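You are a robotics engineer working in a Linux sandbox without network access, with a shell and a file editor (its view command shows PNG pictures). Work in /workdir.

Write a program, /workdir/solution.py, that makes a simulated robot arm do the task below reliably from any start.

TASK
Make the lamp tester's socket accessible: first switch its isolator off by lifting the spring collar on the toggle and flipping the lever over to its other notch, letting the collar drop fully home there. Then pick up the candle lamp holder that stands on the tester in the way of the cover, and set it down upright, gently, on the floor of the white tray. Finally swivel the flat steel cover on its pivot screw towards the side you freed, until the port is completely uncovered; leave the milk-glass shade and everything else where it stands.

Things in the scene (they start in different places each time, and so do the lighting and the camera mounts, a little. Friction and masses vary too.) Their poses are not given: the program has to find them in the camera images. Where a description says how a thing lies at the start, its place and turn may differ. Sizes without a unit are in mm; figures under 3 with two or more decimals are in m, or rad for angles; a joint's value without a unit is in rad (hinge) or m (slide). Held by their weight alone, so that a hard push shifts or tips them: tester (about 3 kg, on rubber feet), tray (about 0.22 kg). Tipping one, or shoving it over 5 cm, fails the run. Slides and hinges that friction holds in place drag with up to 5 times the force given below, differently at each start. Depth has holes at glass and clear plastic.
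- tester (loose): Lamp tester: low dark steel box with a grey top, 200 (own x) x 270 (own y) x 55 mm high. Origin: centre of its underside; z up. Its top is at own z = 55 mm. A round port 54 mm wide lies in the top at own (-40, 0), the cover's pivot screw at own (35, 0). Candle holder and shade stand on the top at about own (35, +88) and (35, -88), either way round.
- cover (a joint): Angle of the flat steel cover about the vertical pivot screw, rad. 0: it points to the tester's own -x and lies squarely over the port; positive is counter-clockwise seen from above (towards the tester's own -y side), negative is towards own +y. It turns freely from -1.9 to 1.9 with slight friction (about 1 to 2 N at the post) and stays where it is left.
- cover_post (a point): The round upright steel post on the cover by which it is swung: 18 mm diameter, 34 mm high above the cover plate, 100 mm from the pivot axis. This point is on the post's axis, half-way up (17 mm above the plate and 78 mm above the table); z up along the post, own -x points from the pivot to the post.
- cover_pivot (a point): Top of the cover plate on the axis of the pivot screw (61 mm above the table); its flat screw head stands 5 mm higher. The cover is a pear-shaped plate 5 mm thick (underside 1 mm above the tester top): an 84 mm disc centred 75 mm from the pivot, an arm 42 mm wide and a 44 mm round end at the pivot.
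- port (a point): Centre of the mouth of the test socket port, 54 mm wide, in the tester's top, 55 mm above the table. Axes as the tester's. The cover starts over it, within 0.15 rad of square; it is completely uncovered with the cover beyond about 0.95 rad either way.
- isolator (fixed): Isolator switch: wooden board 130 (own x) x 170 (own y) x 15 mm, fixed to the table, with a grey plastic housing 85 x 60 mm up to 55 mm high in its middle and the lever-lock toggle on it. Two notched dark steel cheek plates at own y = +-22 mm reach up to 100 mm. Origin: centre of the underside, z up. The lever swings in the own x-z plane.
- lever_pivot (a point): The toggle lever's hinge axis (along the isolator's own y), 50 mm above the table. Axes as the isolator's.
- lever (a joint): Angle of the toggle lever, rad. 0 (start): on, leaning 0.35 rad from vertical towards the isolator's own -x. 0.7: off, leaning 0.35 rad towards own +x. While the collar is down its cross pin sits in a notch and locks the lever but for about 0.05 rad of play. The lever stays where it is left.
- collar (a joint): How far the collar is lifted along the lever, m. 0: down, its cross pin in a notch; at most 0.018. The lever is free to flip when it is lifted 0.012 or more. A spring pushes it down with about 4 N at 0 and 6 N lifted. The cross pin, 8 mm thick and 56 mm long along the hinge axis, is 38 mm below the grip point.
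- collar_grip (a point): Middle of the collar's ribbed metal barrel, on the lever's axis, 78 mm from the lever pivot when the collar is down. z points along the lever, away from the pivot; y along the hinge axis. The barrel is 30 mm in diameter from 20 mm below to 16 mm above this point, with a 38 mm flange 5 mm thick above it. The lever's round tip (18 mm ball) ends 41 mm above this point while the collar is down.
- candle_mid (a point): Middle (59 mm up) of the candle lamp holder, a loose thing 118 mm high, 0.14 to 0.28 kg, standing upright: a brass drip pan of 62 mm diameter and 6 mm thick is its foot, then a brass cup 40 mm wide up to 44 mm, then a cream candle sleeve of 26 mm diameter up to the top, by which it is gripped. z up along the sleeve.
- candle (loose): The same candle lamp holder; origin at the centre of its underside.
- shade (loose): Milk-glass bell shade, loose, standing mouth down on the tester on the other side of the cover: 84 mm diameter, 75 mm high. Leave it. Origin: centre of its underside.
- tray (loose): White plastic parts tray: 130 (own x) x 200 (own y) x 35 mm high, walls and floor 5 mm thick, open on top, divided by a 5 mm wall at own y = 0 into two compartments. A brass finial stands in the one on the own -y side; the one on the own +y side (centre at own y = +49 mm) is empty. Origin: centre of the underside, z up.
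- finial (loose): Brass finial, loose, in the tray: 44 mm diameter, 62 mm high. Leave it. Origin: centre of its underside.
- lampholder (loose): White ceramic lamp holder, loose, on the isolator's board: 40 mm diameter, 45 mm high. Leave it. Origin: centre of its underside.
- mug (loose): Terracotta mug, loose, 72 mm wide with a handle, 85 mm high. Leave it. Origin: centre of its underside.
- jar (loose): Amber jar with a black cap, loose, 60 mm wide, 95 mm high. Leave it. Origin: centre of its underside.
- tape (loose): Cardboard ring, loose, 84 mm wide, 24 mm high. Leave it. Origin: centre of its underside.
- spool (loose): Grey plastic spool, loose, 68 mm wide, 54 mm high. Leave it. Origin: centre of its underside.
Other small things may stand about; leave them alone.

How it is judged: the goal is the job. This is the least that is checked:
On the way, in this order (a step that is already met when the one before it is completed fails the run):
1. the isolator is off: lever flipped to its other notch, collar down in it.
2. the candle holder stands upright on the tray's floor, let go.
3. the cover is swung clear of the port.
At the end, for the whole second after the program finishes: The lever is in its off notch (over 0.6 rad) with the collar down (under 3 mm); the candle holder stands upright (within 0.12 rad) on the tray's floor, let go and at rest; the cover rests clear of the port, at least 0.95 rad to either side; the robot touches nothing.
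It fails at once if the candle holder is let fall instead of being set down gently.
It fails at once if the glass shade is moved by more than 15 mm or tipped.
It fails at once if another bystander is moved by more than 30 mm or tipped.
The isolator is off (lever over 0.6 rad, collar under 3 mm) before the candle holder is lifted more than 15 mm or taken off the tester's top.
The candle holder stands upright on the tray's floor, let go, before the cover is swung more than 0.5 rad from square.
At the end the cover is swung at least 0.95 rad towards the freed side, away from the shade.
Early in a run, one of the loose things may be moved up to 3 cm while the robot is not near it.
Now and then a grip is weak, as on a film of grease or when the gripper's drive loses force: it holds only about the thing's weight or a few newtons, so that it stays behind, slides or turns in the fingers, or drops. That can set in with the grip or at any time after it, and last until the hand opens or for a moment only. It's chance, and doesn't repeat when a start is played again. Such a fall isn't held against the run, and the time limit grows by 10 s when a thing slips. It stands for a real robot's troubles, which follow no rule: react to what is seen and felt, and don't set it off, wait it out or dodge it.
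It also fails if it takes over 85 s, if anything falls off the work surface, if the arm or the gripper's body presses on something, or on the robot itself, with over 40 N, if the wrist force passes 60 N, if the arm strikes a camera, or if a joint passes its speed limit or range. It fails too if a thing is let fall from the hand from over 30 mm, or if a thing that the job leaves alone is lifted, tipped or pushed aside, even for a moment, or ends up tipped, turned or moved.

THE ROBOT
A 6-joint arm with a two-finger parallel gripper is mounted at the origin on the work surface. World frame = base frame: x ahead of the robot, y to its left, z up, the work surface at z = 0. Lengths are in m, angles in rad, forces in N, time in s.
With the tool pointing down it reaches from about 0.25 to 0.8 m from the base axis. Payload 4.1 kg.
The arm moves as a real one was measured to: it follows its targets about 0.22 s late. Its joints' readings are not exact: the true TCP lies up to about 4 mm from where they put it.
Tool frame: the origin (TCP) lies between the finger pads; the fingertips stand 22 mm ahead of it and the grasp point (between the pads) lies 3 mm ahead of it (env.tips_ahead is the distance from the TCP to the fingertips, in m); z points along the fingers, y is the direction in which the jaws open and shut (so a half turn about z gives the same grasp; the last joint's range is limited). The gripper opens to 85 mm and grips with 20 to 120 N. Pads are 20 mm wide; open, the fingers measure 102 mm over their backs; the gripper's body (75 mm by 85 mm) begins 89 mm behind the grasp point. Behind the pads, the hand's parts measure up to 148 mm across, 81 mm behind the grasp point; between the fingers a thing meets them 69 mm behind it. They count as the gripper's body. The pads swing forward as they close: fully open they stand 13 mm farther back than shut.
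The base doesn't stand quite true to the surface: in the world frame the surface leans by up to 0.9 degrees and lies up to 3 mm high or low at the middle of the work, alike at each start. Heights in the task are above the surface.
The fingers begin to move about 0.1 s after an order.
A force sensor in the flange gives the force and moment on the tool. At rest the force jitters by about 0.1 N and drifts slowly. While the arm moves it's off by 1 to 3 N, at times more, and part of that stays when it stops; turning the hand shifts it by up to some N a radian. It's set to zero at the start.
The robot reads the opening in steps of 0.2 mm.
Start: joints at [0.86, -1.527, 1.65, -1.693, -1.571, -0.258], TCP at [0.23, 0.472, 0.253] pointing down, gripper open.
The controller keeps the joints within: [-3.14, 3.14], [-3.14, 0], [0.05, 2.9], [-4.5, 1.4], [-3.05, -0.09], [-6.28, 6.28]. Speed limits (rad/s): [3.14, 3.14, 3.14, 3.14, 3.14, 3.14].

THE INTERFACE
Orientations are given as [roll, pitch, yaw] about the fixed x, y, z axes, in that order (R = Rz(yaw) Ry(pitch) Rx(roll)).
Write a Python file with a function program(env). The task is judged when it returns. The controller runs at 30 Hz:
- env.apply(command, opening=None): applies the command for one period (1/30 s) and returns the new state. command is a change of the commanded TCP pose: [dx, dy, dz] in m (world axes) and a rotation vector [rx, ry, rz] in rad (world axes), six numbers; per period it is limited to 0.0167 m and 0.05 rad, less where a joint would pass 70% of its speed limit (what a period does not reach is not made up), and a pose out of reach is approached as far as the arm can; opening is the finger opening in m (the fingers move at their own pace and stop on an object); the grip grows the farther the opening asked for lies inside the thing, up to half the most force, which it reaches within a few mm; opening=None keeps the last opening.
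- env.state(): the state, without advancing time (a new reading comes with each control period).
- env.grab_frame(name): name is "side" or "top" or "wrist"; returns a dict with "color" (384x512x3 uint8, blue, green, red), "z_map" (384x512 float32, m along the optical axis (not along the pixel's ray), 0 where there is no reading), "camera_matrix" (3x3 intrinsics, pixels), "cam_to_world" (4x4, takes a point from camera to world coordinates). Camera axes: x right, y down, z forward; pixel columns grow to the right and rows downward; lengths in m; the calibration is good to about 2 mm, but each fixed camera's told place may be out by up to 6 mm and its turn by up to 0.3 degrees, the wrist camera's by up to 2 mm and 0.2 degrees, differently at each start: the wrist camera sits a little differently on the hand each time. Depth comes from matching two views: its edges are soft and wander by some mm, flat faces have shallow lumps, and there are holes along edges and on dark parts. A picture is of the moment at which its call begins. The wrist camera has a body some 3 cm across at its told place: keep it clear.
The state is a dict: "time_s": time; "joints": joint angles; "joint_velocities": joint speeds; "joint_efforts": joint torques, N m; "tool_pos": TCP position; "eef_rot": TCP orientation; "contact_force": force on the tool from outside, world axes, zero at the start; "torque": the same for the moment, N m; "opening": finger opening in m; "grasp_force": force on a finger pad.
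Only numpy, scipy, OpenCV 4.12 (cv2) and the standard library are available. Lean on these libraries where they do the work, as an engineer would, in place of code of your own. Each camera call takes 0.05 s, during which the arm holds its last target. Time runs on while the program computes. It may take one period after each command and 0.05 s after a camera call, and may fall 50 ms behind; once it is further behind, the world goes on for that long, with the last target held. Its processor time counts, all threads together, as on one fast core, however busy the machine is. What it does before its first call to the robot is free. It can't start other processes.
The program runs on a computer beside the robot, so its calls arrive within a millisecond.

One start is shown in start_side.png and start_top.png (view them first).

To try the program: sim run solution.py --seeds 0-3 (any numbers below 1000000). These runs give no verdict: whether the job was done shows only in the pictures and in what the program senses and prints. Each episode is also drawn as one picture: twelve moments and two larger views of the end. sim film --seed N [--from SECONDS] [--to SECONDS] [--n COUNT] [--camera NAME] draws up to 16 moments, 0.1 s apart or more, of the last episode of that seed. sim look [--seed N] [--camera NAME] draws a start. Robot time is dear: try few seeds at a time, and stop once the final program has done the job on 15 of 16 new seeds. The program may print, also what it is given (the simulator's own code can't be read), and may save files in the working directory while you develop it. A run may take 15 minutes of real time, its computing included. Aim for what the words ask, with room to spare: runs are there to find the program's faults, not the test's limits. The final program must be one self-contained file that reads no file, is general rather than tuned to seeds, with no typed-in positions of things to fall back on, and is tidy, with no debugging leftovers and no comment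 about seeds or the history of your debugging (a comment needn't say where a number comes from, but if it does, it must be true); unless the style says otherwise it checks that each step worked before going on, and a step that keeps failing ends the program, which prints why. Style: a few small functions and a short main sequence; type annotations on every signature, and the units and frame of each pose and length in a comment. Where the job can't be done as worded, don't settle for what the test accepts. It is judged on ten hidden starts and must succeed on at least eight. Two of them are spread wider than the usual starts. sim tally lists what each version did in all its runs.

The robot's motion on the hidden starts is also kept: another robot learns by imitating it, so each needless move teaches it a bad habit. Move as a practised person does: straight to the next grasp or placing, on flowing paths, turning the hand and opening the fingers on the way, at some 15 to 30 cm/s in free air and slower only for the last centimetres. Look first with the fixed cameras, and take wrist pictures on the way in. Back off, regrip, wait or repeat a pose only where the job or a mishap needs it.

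```bash
cd /workdir; ls -la; sim --help; nproc; python3 -V
```

View /workdir/start_side.png

View /workdir/start_top.png

```text
total 568
drwxr-xr-x  3 agent agent   4096 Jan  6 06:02 .
drwxr-xr-x 23 root  root    4096 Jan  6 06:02 ..
drwxr-xr-x  2 agent agent   4096 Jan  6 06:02 pics
-rw-r--r--  1 agent agent 283785 Jan  1  1970 start_side.png
-rw-r--r--  1 agent agent 279288 Jan  1  1970 start_top.png
usage: sim [-h] {run,look,film,tally} ...

positional arguments:
  {run,look,film,tally}

options:
  -h, --help            show this help message and exit
4
Python 3.13.15
```

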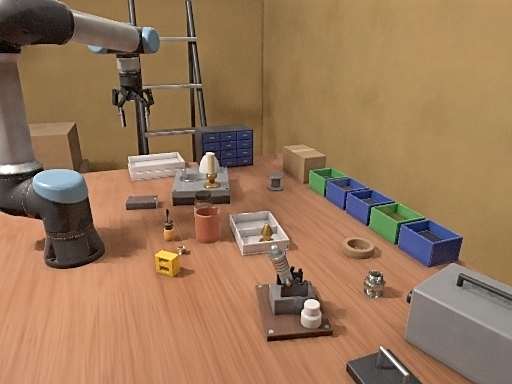

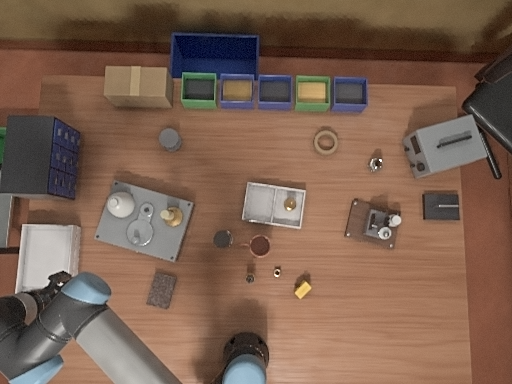

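```bash
cd /workdir; sim run --help; sim look --help; sim film --help; sim tally; ls pics; python3 -c "import scipy,cv2,numpy;print(scipy.__version__,cv2.__version__,numpy.__version__)"; python3 -c "import matplotlib"
```

```text
usage: sim run [-h] [--seeds SEEDS] [--film] program

positional arguments:
  program

options:
  -h, --help     show this help message and exit
  --seeds SEEDS
  --film
usage: sim look [-h] [--seed SEED] [--camera CAMERA]

options:
  -h, --help       show this help message and exit
  --seed SEED
  --camera CAMERA
usage: sim film [-h] [--seed SEED] [--from START] [--to STOP] [--n N]
                [--camera CAMERA]

options:
  -h, --help       show this help message and exit
  --seed SEED
  --from START
  --to STOP
  --n N
  --camera CAMERA
no runs yet
1.16.1 4.12.0 2.3.5
Traceback (most recent call last):
  File "<string>", line 1, in <module>
    import matplotlib
ModuleNotFoundError: No module named 'matplotlib'
```

```bash
cd /workdir; mkdir -p data; cat > cap.py <<'E'
import numpy as np, pickle, os, time
def program(env):
    s=env.state()
    d={n:env.grab_frame(n) for n in ("top","side","wrist")}
    d["top2"]=env.grab_frame("top")
    d["state"]=s
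    h=f"{time.time():.3f}"
    print(h,s,env.tips_ahead, [a for a in dir(env) if not a.startswith('_')])
    pickle.dump(d,open(f"data/cap_{h}.pkl","wb"))
E
time sim run cap.py --seeds 0-1; ls data pics
```

```text
seed 0: ran (1.5 s)
  peaks (forces smoothed over 0.04 s; joint_speed as a share of its limit): {'wrist_N': 0.03, 'joint_speed': 0.0}
  printed:
    1799215413.501 {'time_s': 0.0, 'joints': array([ 0.859884, -1.527108,  1.649616, -1.6932  , -1.5708  , -0.258132]), 'joint_velocities': array([ 5.63780476e-04, -5.37485172e-04, -1.74540436e-03, -1.27305512e-03,
           -1.78047821e-03,  6.70203280e-05]), 'joint_efforts': array([-3.95226025e-01, -2.45540696e+01, -2.29899077e+01, -2.53173561e+00,
           -2.20097483e-02,  2.27016278e-03]), 'tool_pos': array([0.22967788, 0.47207549, 0.25315494]), 'eef_rot': array([-3.14156957e+00,  1.01807971e-04,  1.11801600e+00]), 'contact_force': array([0., 0., 0.]), 'torque': array([-4.17821683e-05, -5.87888456e-04,  3.55619841e-04]), 'grasp_force': 0.0, 'opening': 0.085383} 0.022 ['Unreachable', 'apply', 'grab_frame', 'state', 'tips_ahead']
seed 1: ran (1.5 s)
  peaks (forces smoothed over 0.04 s; joint_speed as a share of its limit): {'wrist_N': 0.03, 'joint_speed': 0.0}
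  printed:
    1799215413.652 {'time_s': 0.0, 'joints': array([ 0.859908, -1.527096,  1.649604, -1.693212, -1.5708  , -0.258096]), 'joint_velocities': array([-0.00065059,  0.00031856, -0.0014864 , -0.00061528,  0.00159873,
            0.00159927]), 'joint_efforts': array([-3.93987009e-01, -2.45615619e+01, -2.29870798e+01, -2.53088709e+00,
           -1.56959977e-02,  5.30541351e-03]), 'tool_pos': array([0.22967211, 0.47208747, 0.25315592]), 'eef_rot': array([-3.14157264e+00,  9.02062690e-05,  1.11800400e+00]), 'contact_force': array([0., 0., 0.]), 'torque': array([0.00681396, 0.00454238, 0.00256758]), 'grasp_force': 0.0, 'opening': 0.085383} 0.022 ['Unreachable', 'apply', 'grab_frame', 'state', 'tips_ahead']
2 run
data:
cap_1799215413.501.pkl
cap_1799215413.652.pkl

pics:

real	0m16.481s
user	0m0.067s
sys	0m0.018s
```

```bash
cd /workdir; time sim run cap.py --seeds 2-23 | grep -c ran; cd data; i=0; for f in $(ls cap_*.pkl|sort); do i=$((i+1)); done; echo $i; ls; ls ../pics ..
```

```text
22
24
cap_1799215413.501.pkl
cap_1799215413.652.pkl
cap_1799215438.124.pkl
cap_1799215439.057.pkl
cap_1799215439.248.pkl
cap_1799215439.430.pkl
cap_1799215456.780.pkl
cap_1799215457.534.pkl
cap_1799215459.987.pkl
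cap_1799215460.329.pkl
cap_1799215474.408.pkl
cap_1799215475.207.pkl
cap_1799215477.087.pkl
cap_1799215477.714.pkl
cap_1799215493.469.pkl
cap_1799215493.789.pkl
cap_1799215496.331.pkl
cap_1799215500.148.pkl
cap_1799215513.182.pkl
cap_1799215513.891.pkl
cap_1799215516.005.pkl
cap_1799215519.932.pkl
cap_1799215530.395.pkl
cap_1799215532.522.pkl
..:
cap.py
data
pics
start_side.png
start_top.png

../pics:

real	1m54.075s
user	0m0.065s
sys	0m0.031s
```

```bash
cd /workdir; cat > v.py <<'E'
import pickle,glob,numpy as np,cv2
fs=sorted(glob.glob('data/cap_*.pkl'))
D=[pickle.load(open(f,'rb')) for f in fs]
np.set_printoptions(precision=4,suppress=True)
if __name__=="__main__":
  for n in ('top','side','wrist'):
    print(n);print(D[0][n]['camera_matrix']);print(D[0][n]['cam_to_world']);print(D[5][n]['cam_to_world'])
  for k in range(2):
    cv2.imwrite(f'tops{k}.png',np.vstack([np.hstack([D[k*12+r*4+c]['top']['color'] for c in range(4)]) for r in range(3)]))
  cv2.imwrite(f'sides.png',np.vstack([np.hstack([D[r*4+c]['side']['color'] for c in range(4)]) for r in range(3)]))
  cv2.imwrite(f'wr.png',np.vstack([np.hstack([D[r*2+c]['wrist']['color'] for c in range(2)]) for r in range(2)]))
E
python3 v.py
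```

View /workdir/tops0.png

View /workdir/tops1.png

View /workdir/sides.png

View /workdir/wr.png

```text
top
[[357.8863   0.     262.6815]
 [  0.     357.8863 190.9265]
 [  0.       0.       1.    ]]
[[-0.0073 -0.9933  0.115   0.4045]
 [-1.      0.0066 -0.0062 -0.0322]
 [ 0.0054 -0.115  -0.9933  1.2305]
 [ 0.      0.      0.      1.    ]]
[[ 0.0232 -0.9957  0.0892  0.4118]
 [-0.9997 -0.0227  0.0068 -0.0214]
 [-0.0047 -0.0894 -0.996   1.2577]
 [ 0.      0.      0.      1.    ]]
side
[[386.9596   0.     256.6371]
 [  0.     386.9596 197.714 ]
 [  0.       0.       1.    ]]
[[ 0.9295 -0.133   0.3441  0.1383]
 [-0.3689 -0.3278  0.8698 -1.051 ]
 [-0.0029 -0.9354 -0.3537  0.5075]
 [ 0.      0.      0.      1.    ]]
[[ 0.9246 -0.1346  0.3565  0.1178]
 [-0.381  -0.3268  0.8649 -1.0272]
 [ 0.0001 -0.9355 -0.3534  0.5084]
 [ 0.      0.      0.      1.    ]]
wrist
[[431.0936   0.     252.8208]
 [  0.     431.0936 187.9803]
 [  0.       0.       1.    ]]
[[ 0.8993 -0.4255 -0.1008  0.2601]
 [-0.4373 -0.8757 -0.2047  0.5334]
 [-0.0011  0.2282 -0.9736  0.4193]
 [ 0.      0.      0.      1.    ]]
[[ 0.8993 -0.4255 -0.1008  0.2601]
 [-0.4373 -0.8757 -0.2047  0.5334]
 [-0.0011  0.2282 -0.9736  0.4193]
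 [ 0.      0.      0.      1.    ]]
```

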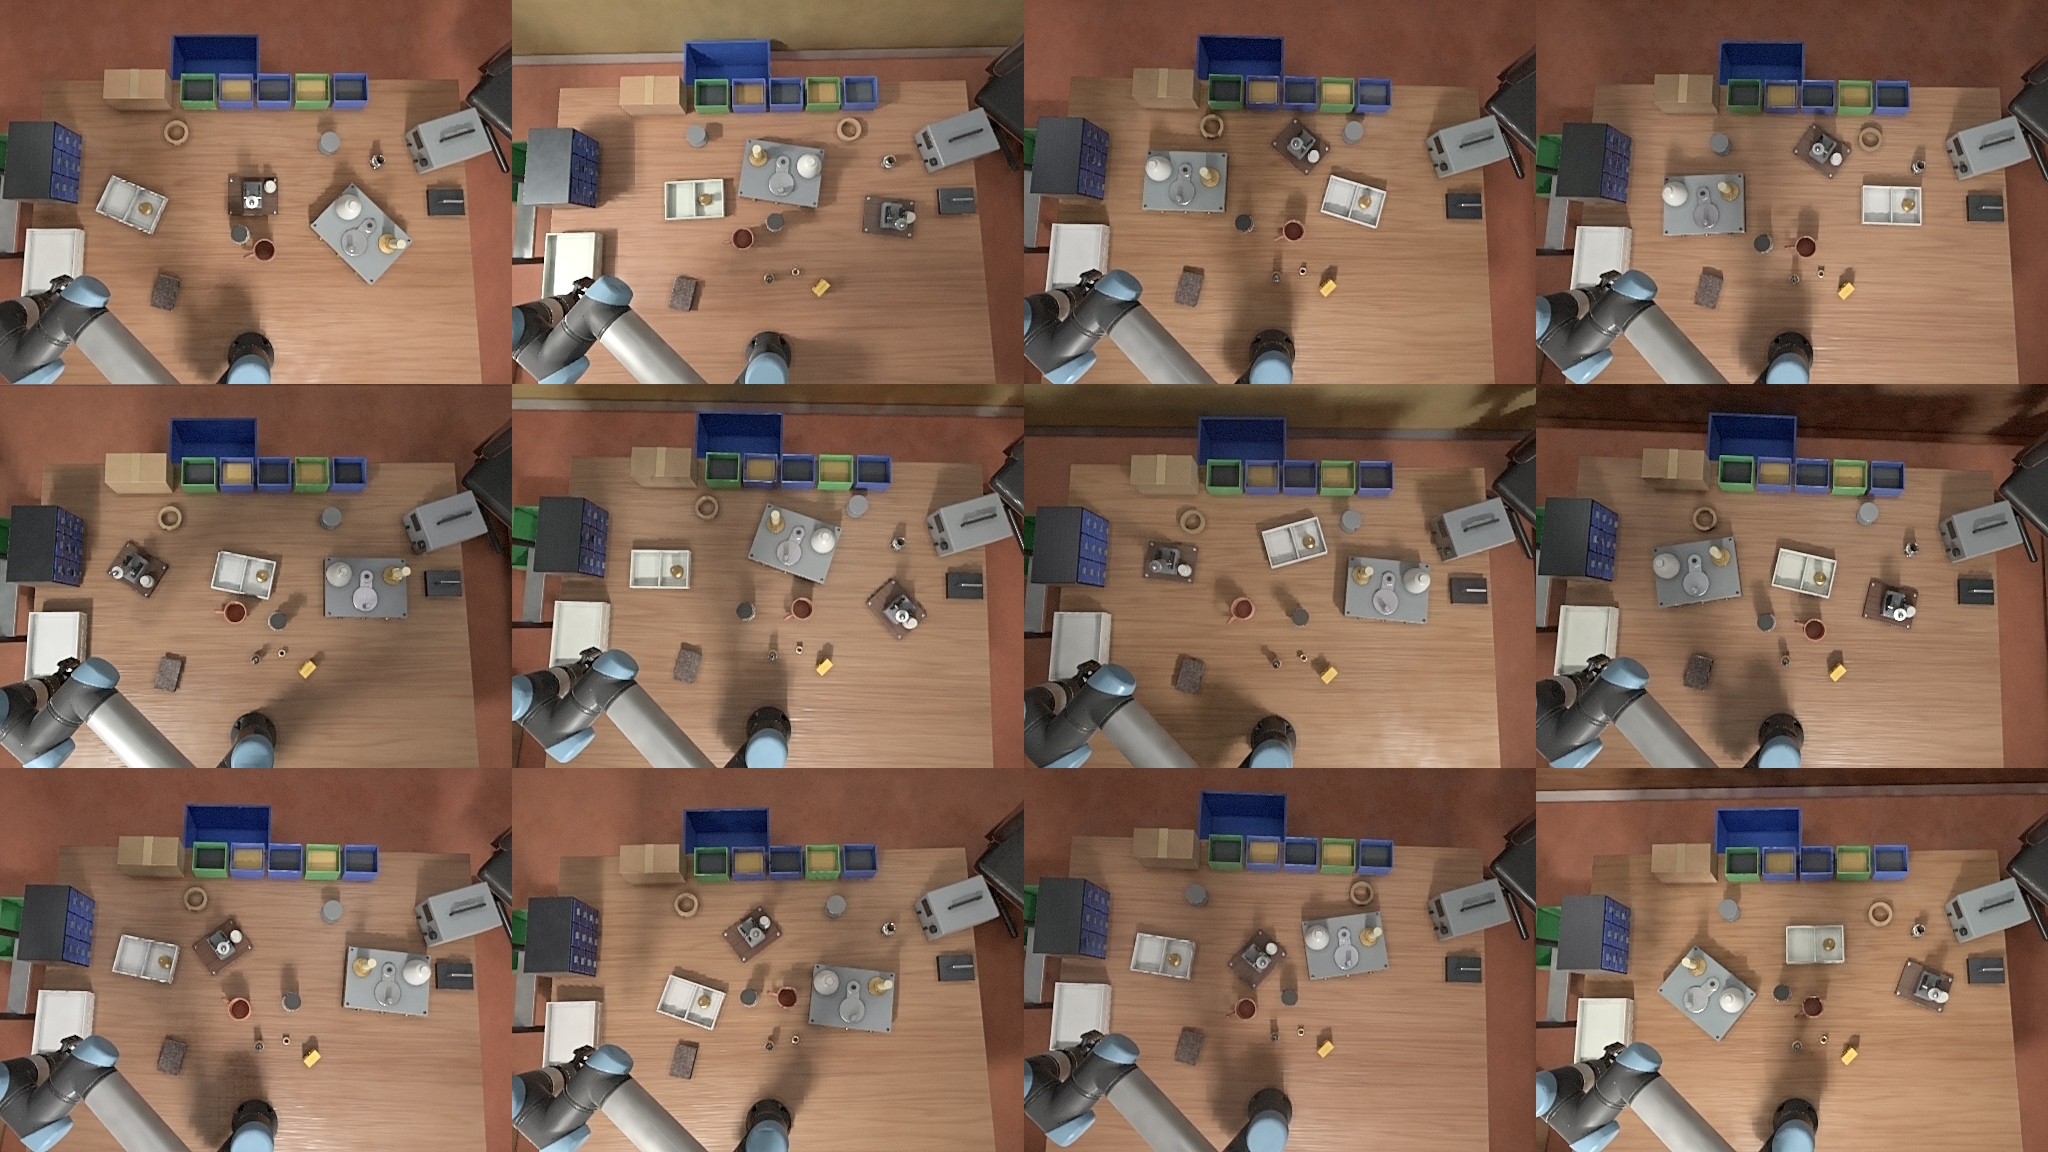

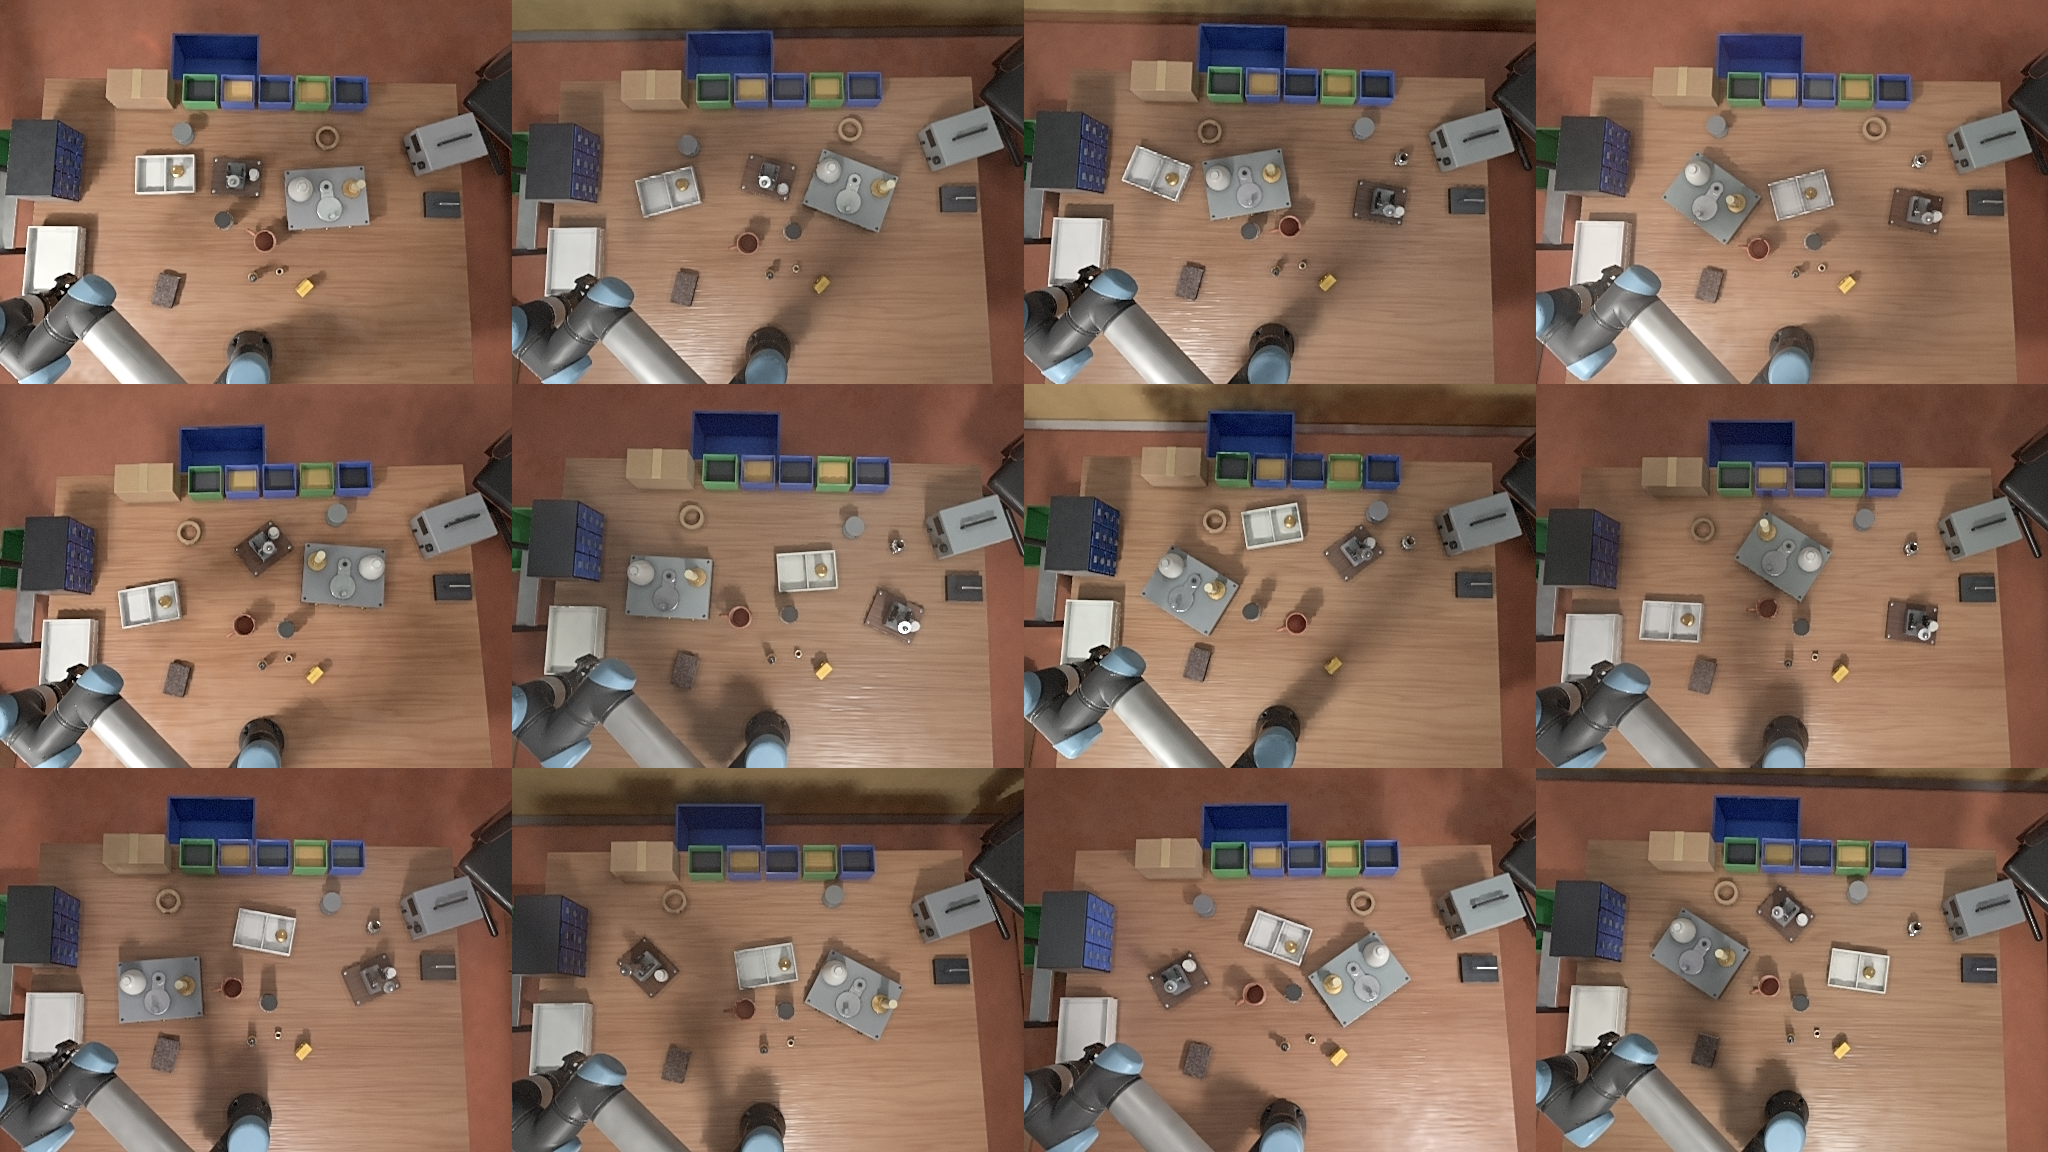

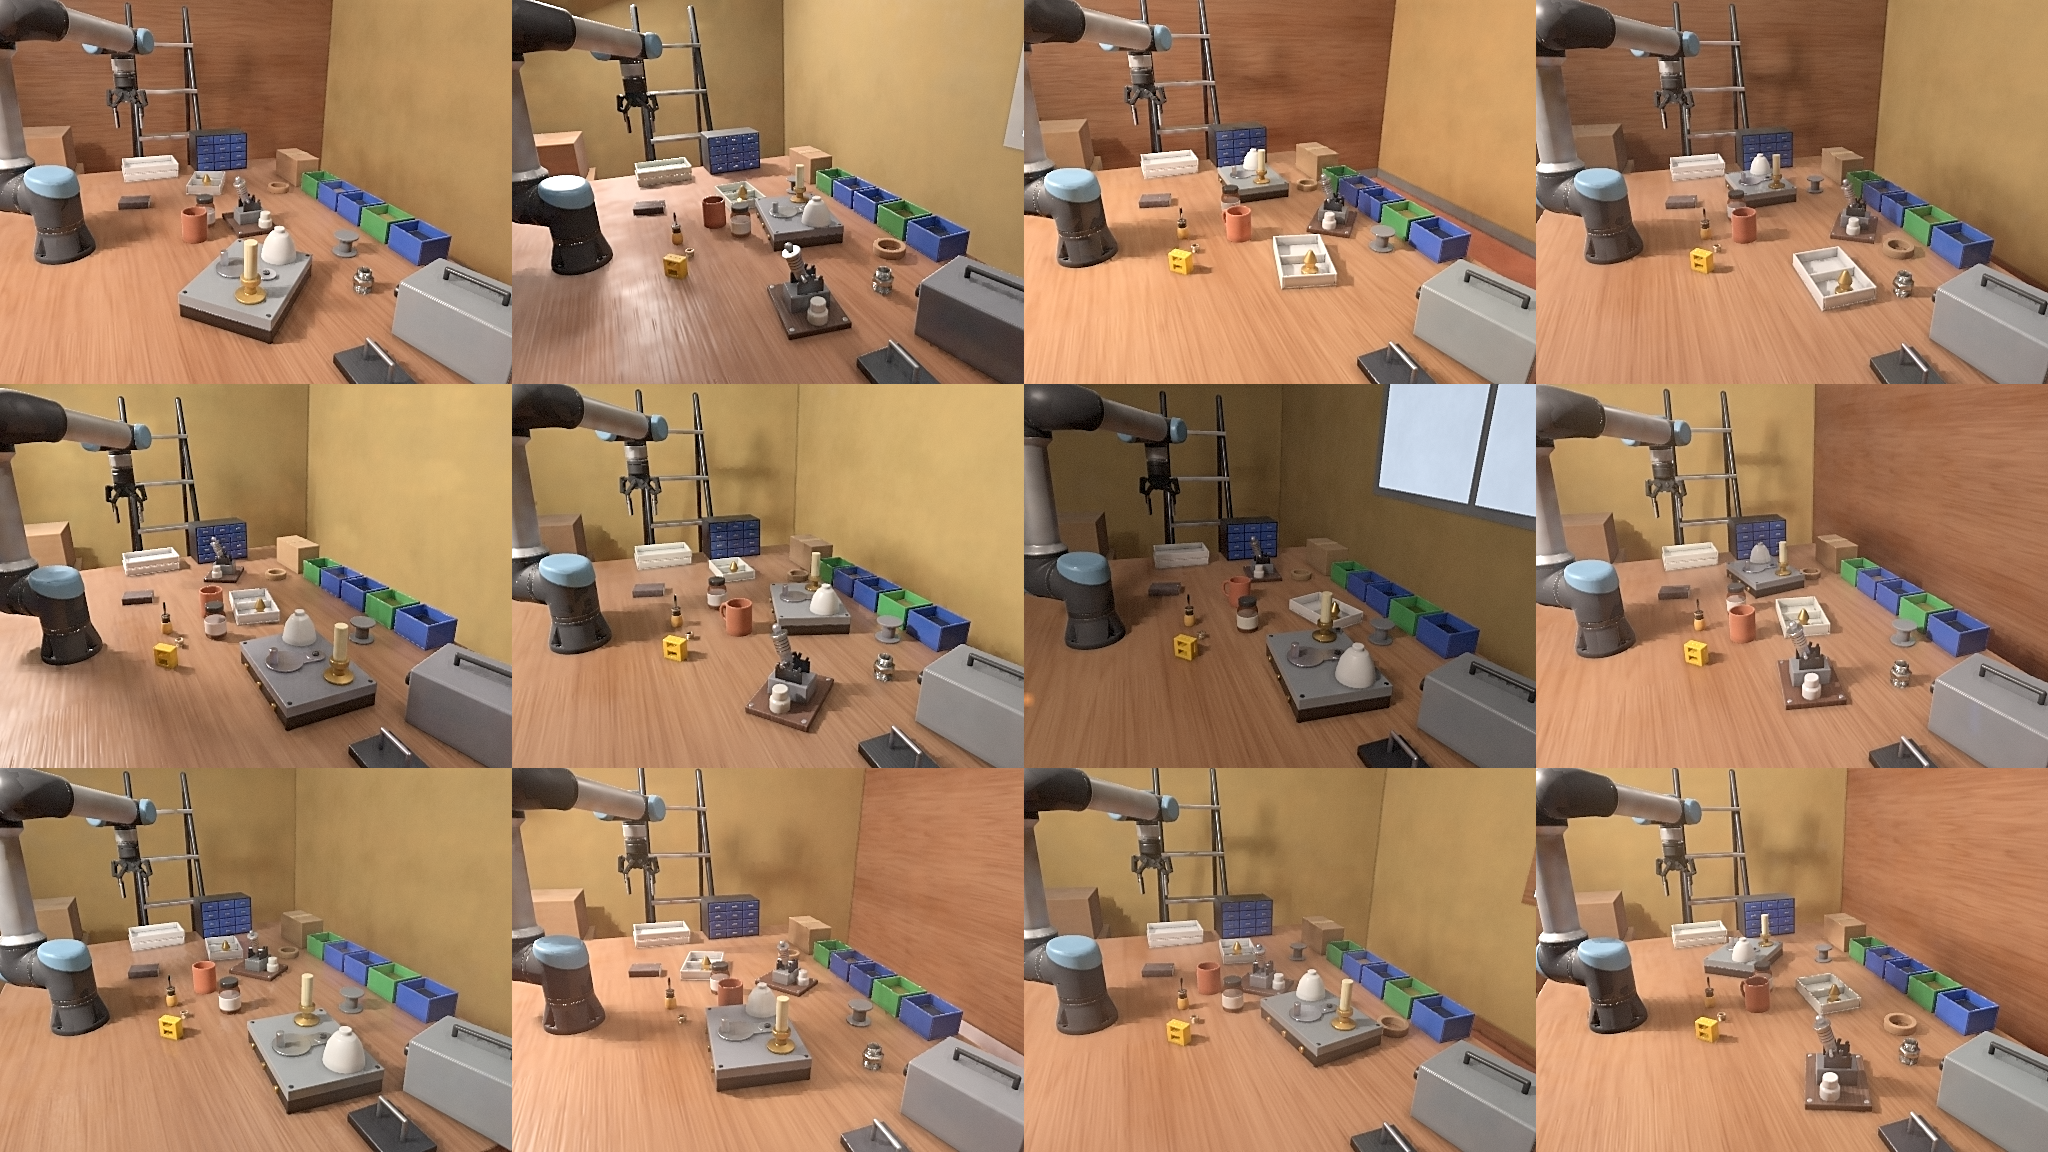

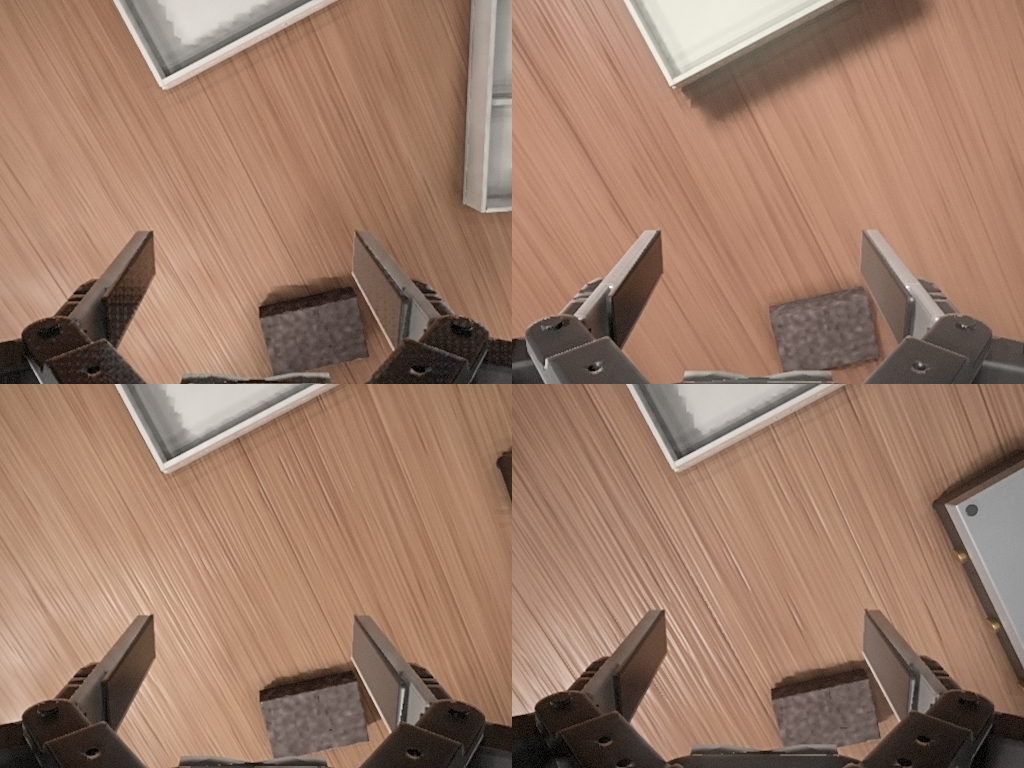

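```bash
cd /workdir; cat > h.py <<'E'
from v import *
def cloud(f):
    z=f['z_map'];K=f['camera_matrix'];T=f['cam_to_world']
    v,u=np.indices(z.shape)
    p=np.stack([(u-K[0,2])/K[0,0]*z,(v-K[1,2])/K[1,1]*z,z],-1)
    return p@T[:3,:3].T+T[:3,3], z>0
if __name__=="__main__":
  rows=[]
  for i in (0,1,4):
    f=D[i]['top'];P,ok=cloud(f)
    im=cv2.applyColorMap(np.clip((P[...,2]+.01)/.16*255,0,255).astype(np.uint8),cv2.COLORMAP_TURBO);im[~ok]=0
    rows.append(cv2.resize(np.hstack([f['color'][110:300,80:440],im[110:300,80:440]]),None,fx=2.7,fy=2.7,interpolation=cv2.INTER_NEAREST))
    d=D[i]['top2']['z_map']-f['z_map'];print(np.median(abs(d[ok])))
  cv2.imwrite('o.png',np.vstack(rows))
E
python3 h.py
```

View /workdir/o.png

```text
0.0030238628
0.003100872
0.0030881166
```

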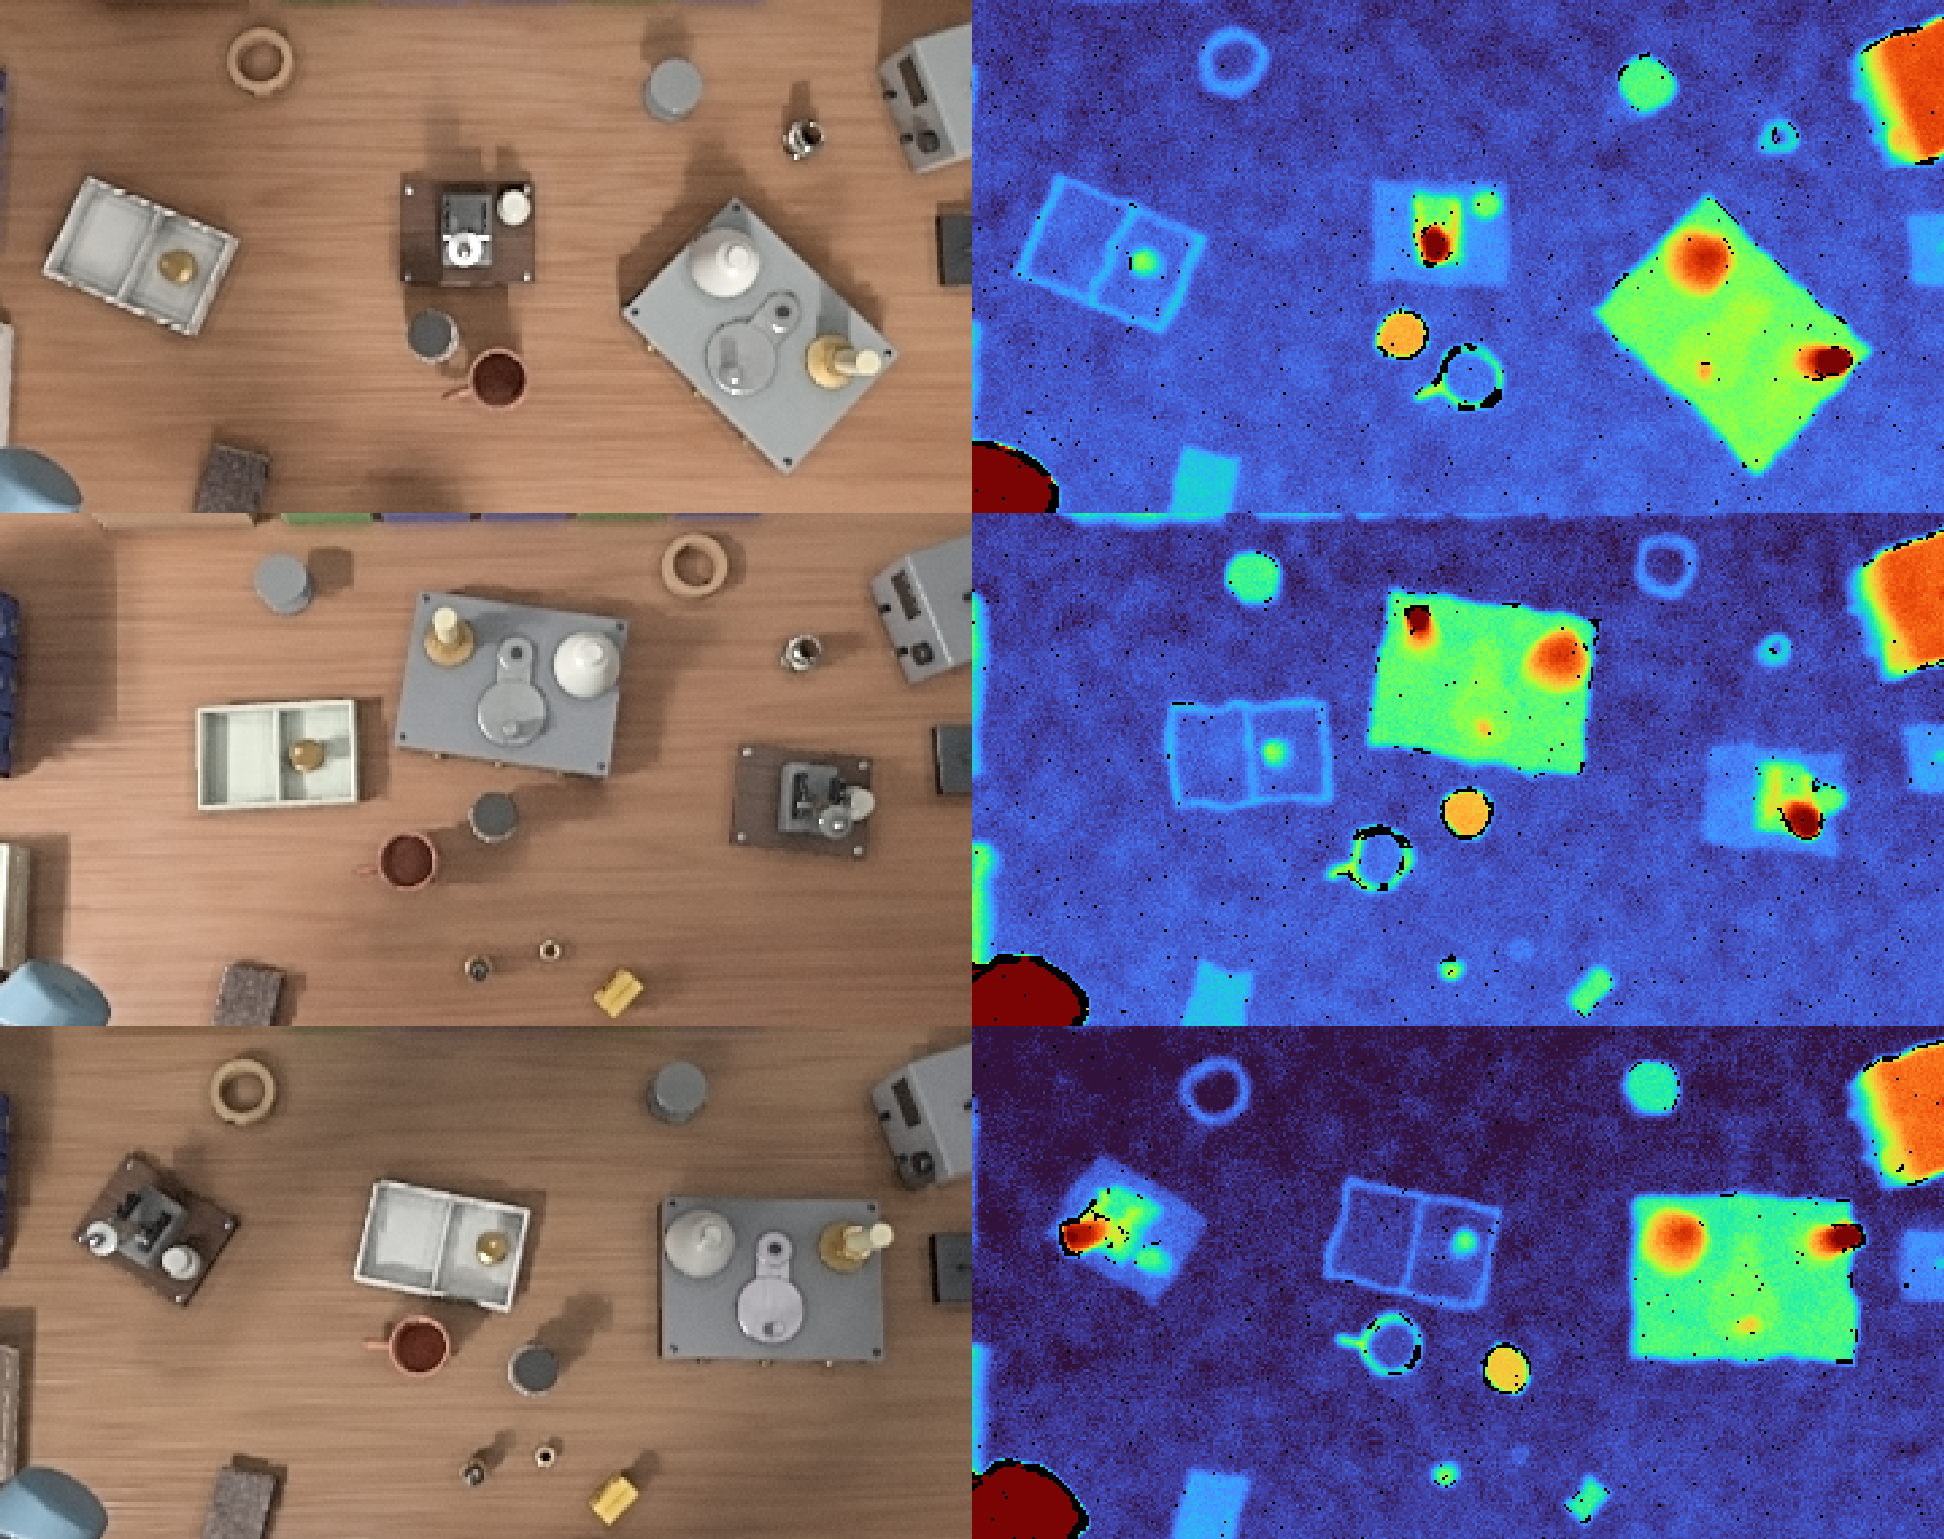

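```bash
cd /workdir; cat > lib0.py <<'E'
import numpy as np, cv2
from scipy import ndimage
from scipy.spatial.transform import Rotation as Rot
def cloud(f,step=1):
    z=f['z_map'][::step,::step];K=f['camera_matrix'];T=f['cam_to_world']
    v,u=np.nonzero(z>0);d=z[v,u]
    p=np.stack([(u*step-K[0,2])/K[0,0]*d,(v*step-K[1,2])/K[1,1]*d,d],-1)
    return p@T[:3,:3].T+T[:3,3]
def table(P):
    r=np.hypot(P[:,0],P[:,1]);P=P[(r>.2)&(r<.8)&(P[:,0]>0)][::7]
    A=np.c_[P[:,:2],np.ones(len(P))];c=np.zeros(3)
    for tol in (.02,.01,.006,.006):
        k=abs(P[:,2]-A@c)<tol;c=np.linalg.lstsq(A[k],P[k,2],rcond=None)[0]
    return c
def box(x,y,a,b): return (abs(x)<a)&(abs(y)<b)
def disc(x,y,cx,cy,r): return np.hypot(x-cx,y-cy)<r
def tester(x,y):
    h=.055*box(x,y,.1,.135)+.006*disc(x,y,-.04,0,.042)+.05*disc(x,abs(y),.035,.088,.028)
    return h,box(x,y,.115,.15)
def isolator(x,y):
    h=.015*box(x,y,.065,.085)+.045*box(x,y,.0425,.03)
    h=np.where(disc(x,y,-.03,0,.02),.13,h)
    return h,box(x,y,.08,.1)&~disc(x,abs(y),.035,.058,.025)
def tray(x,y):
    h=np.where(box(x,y,.059,.094)&(abs(y)>.003),.005,.035)*box(x,y,.065,.1)
    h=np.where(disc(x,y,0,-.049,.018),.04,h)
    return h,box(x,y,.08,.115)
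CELL=.006
def hmap(P,c,lo,hi):
    n=np.ceil((hi-lo)/CELL).astype(int)
    ij=np.floor((P[:,:2]-lo)/CELL).astype(int);h=P[:,2]-P[:,:2]@c[:2]-c[2]
    k=(ij>=0).all(1)&(ij<n).all(1)&(h<.2)
    idx=ij[k,0]*n[1]+ij[k,1]
    cnt=np.bincount(idx,minlength=n.prod()).reshape(n);s=np.bincount(idx,np.clip(h[k],-.02,.13),n.prod()).reshape(n)
    H=s/np.maximum(cnt,1)
    near=ndimage.distance_transform_edt(cnt==0,return_distances=False,return_indices=True)
    return H[tuple(near)].astype(np.float32)
def templ(fn,yaw,R):
    g=np.arange(-3*R-1,3*R+2)*CELL/3;X,Y=np.meshgrid(g,g,indexing='ij')
    c,s=np.cos(yaw),np.sin(yaw);h,m=fn(c*X+s*Y,-s*X+c*Y)
    h=cv2.resize(h.astype(np.float32),(2*R+1,)*2,interpolation=cv2.INTER_AREA)
    return cv2.GaussianBlur(h,(0,0),.7),m[1::3,1::3].astype(np.float32)
YAWS=np.radians(np.arange(-180,180,8))
TP={fn:[templ(fn,a,R) for a in YAWS] for fn,R in((tester,31),(isolator,22),(tray,24))}
def find(H,lo,fn,allr=False):
    best=[]
    for a,(t,m) in zip(YAWS,TP[fn]):
        r=(cv2.filter2D(H*H,-1,m)-2*cv2.filter2D(H,-1,t*m)+(t*t*m).sum())/(t*t*m).sum()
        best.append(r)
    B=np.array(best);k,i,j=np.unravel_index(B.argmin(),B.shape)
    pose=np.array([*(lo+(np.array([i,j])+.5)*CELL),YAWS[k]])
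    if allr:
        s=B.min();flip=B[(k+22)%45][i-5:i+6,j-5:j+6].min();M=B.min(0);M[max(i-12,0):i+13,max(j-12,0):j+13]=9
        return pose,s,flip,M.min()
    return pose
LO,HI=np.array([.1,-.7]),np.array([.88,.7])
if __name__=="__main__":
    from v import D
    import time
    for d in D:
        t=time.process_time();P=cloud(d['top']);c=table(P);H=hmap(P,c,LO,HI)
        o=''
        for fn in TP:
            p,a,b,e=find(H,LO,fn,1);o+=f"{np.round(p,2)} {a:.2f} {b:.2f} {e:.2f} | "
        print(o,c,round(time.process_time()-t,2))
E
python3 lib0.py
```

```text
[ 0.4  -0.36 -0.77] 0.05 0.18 0.38 | [ 0.54 -0.01 -0.07] 0.05 0.37 0.34 | [ 0.5   0.41 -0.35] 0.27 0.83 0.51 |  [-0.0142 -0.0015  0.0115] 1.63
[ 0.61 -0.05 -0.21] 0.04 0.18 0.32 | [ 0.45 -0.42 -0.21] 0.14 0.41 0.38 | [0.52 0.26 0.07] 0.39 0.69 0.68 |  [-0.0146  0.0016  0.0103] 1.66
[ 0.58  0.31 -0.07] 0.07 0.19 0.22 | [ 0.72 -0.08 -0.91] 0.11 0.41 0.33 | [ 0.52 -0.27 -0.21] 0.43 0.92 0.65 |  [-0.0104 -0.0023  0.0058] 1.78
[0.5  0.31 0.07] 0.06 0.18 0.33 | [ 0.7  -0.1  -0.77] 0.09 0.37 0.32 | [ 0.5  -0.34 -0.07] 0.36 0.96 0.57 |  [-0.0156 -0.0033 -0.0002] 1.91
[ 0.49 -0.38 -0.07] 0.06 0.21 0.26 | [ 0.57  0.4  -0.49] 0.23 0.43 0.34 | [ 0.54  0.03 -0.21] 0.39 0.76 0.56 |  [-0.0135 -0.0029  0.0028] 1.84
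[ 0.64 -0.08 -0.35] 0.05 0.20 0.31 | [ 0.42 -0.44 -1.05] 0.12 0.35 0.35 | [ 0.54  0.39 -0.07] 0.33 0.92 0.60 |  [-0.0137 -0.0065  0.0098] 1.8
[ 0.5  -0.38 -0.07] 0.05 0.18 0.38 | [ 0.59  0.36 -0.77] 0.18 0.43 0.33 | [ 0.66 -0.07  0.21] 0.34 1.02 0.63 |  [-0.0124 -0.0077  0.0055] 1.47
[0.55 0.3  0.21] 0.05 0.17 0.22 | [ 0.45 -0.37 -0.21] 0.16 0.41 0.36 | [ 0.55 -0.07 -0.21] 0.22 0.83 0.51 |  [-0.014  -0.0028  0.0064] 1.54
[ 0.48 -0.43 -0.07] 0.05 0.18 0.33 | [0.59 0.13 0.63] 0.08 0.37 0.30 | [ 0.54  0.39 -0.21] 0.44 0.94 0.68 |  [-0.0101 -0.0033  0.0058] 1.45
[ 0.42 -0.29 -0.07] 0.06 0.17 0.32 | [0.66 0.05 0.49] 0.08 0.38 0.32 | [ 0.42  0.26 -0.35] 0.44 0.80 0.64 |  [-0.0134 -0.0032  0.0051] 1.66
[ 0.57 -0.24  0.21] 0.06 0.16 0.19 | [0.52 0.07 0.91] 0.09 0.38 0.36 | [ 0.52  0.4  -0.21] 0.42 0.95 0.60 |  [-0.0151  0.0009  0.0105] 1.48
[ 0.43  0.3  -0.63] 0.06 0.17 0.21 | [ 0.45 -0.46 -0.35] 0.15 0.36 0.35 | [ 0.6  -0.07  0.07] 0.23 0.70 0.47 |  [-0.017  -0.0045  0.0154] 1.55
[ 0.52 -0.25  0.07] 0.05 0.18 0.26 | [ 0.6   0.06 -0.07] 0.09 0.39 0.31 | [0.6  0.31 0.07] 0.35 0.77 0.53 |  [-0.0106  0.0002  0.0063] 1.54
[ 0.54 -0.28 -0.35] 0.05 0.17 0.33 | [ 0.6  -0.   -0.21] 0.09 0.38 0.29 | [0.55 0.35 0.35] 0.39 0.79 0.58 |  [-0.0101 -0.0029  0.0076] 1.45
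[0.54 0.11 0.21] 0.04 0.15 0.17 | [ 0.49 -0.36 -0.07] 0.14 0.36 0.38 | [ 0.57  0.41 -0.35] 0.22 0.84 0.76 |  [-0.0139 -0.0039  0.0129] 1.46
[ 0.5   0.29 -0.63] 0.05 0.19 0.34 | [ 0.48 -0.43 -0.07] 0.16 0.41 0.32 | [ 0.52 -0.01  0.35] 0.34 0.76 0.48 |  [-0.0166 -0.001   0.0148] 1.51
[ 0.55 -0.29 -0.07] 0.05 0.16 0.22 | [ 0.66 -0.02  0.49] 0.07 0.40 0.32 | [0.46 0.38 0.21] 0.26 0.79 0.51 |  [-0.0133 -0.0067  0.0097] 1.33
[ 0.48  0.35 -0.07] 0.05 0.20 0.22 | [ 0.39 -0.43 -0.49] 0.19 0.42 0.35 | [ 0.55 -0.12  0.07] 0.26 0.90 0.50 |  [-0.0153 -0.0008  0.0057] 1.45
[ 0.46  0.32 -0.49] 0.05 0.17 0.37 | [ 0.61 -0.25  0.77] 0.10 0.37 0.34 | [0.7  0.04 0.21] 0.46 0.82 0.67 |  [-0.012  -0.0002  0.009 ] 1.42
[ 0.62  0.02 -0.63] 0.06 0.21 0.38 | [ 0.4  -0.43 -0.21] 0.14 0.36 0.35 | [ 0.4   0.4  -0.07] 0.28 0.86 0.54 |  [-0.0133 -0.0012  0.0054] 1.34
[0.43 0.3  0.07] 0.09 0.17 0.35 | [ 0.46 -0.44  0.21] 0.15 0.39 0.33 | [ 0.62 -0.06 -0.21] 0.26 0.83 0.53 |  [-0.0158 -0.008   0.0068] 1.39
[ 0.43 -0.31 -0.49] 0.07 0.17 0.38 | [ 0.54  0.4  -0.91] 0.20 0.47 0.34 | [ 0.54 -0.02  0.21] 0.50 0.81 0.62 |  [-0.0112  0.0012  0.011 ] 1.3
[ 0.47 -0.26  0.63] 0.05 0.17 0.38 | [0.48 0.36 0.49] 0.12 0.41 0.36 | [ 0.61  0.01 -0.49] 0.44 1.09 0.62 |  [-0.0117 -0.0023  0.0009] 1.39
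[ 0.54  0.31 -0.63] 0.07 0.21 0.28 | [ 0.69  0.02 -0.77] 0.06 0.37 0.34 | [ 0.49 -0.24 -0.07] 0.42 0.75 0.55 |  [-0.0123 -0.0037  0.0046] 1.29
```

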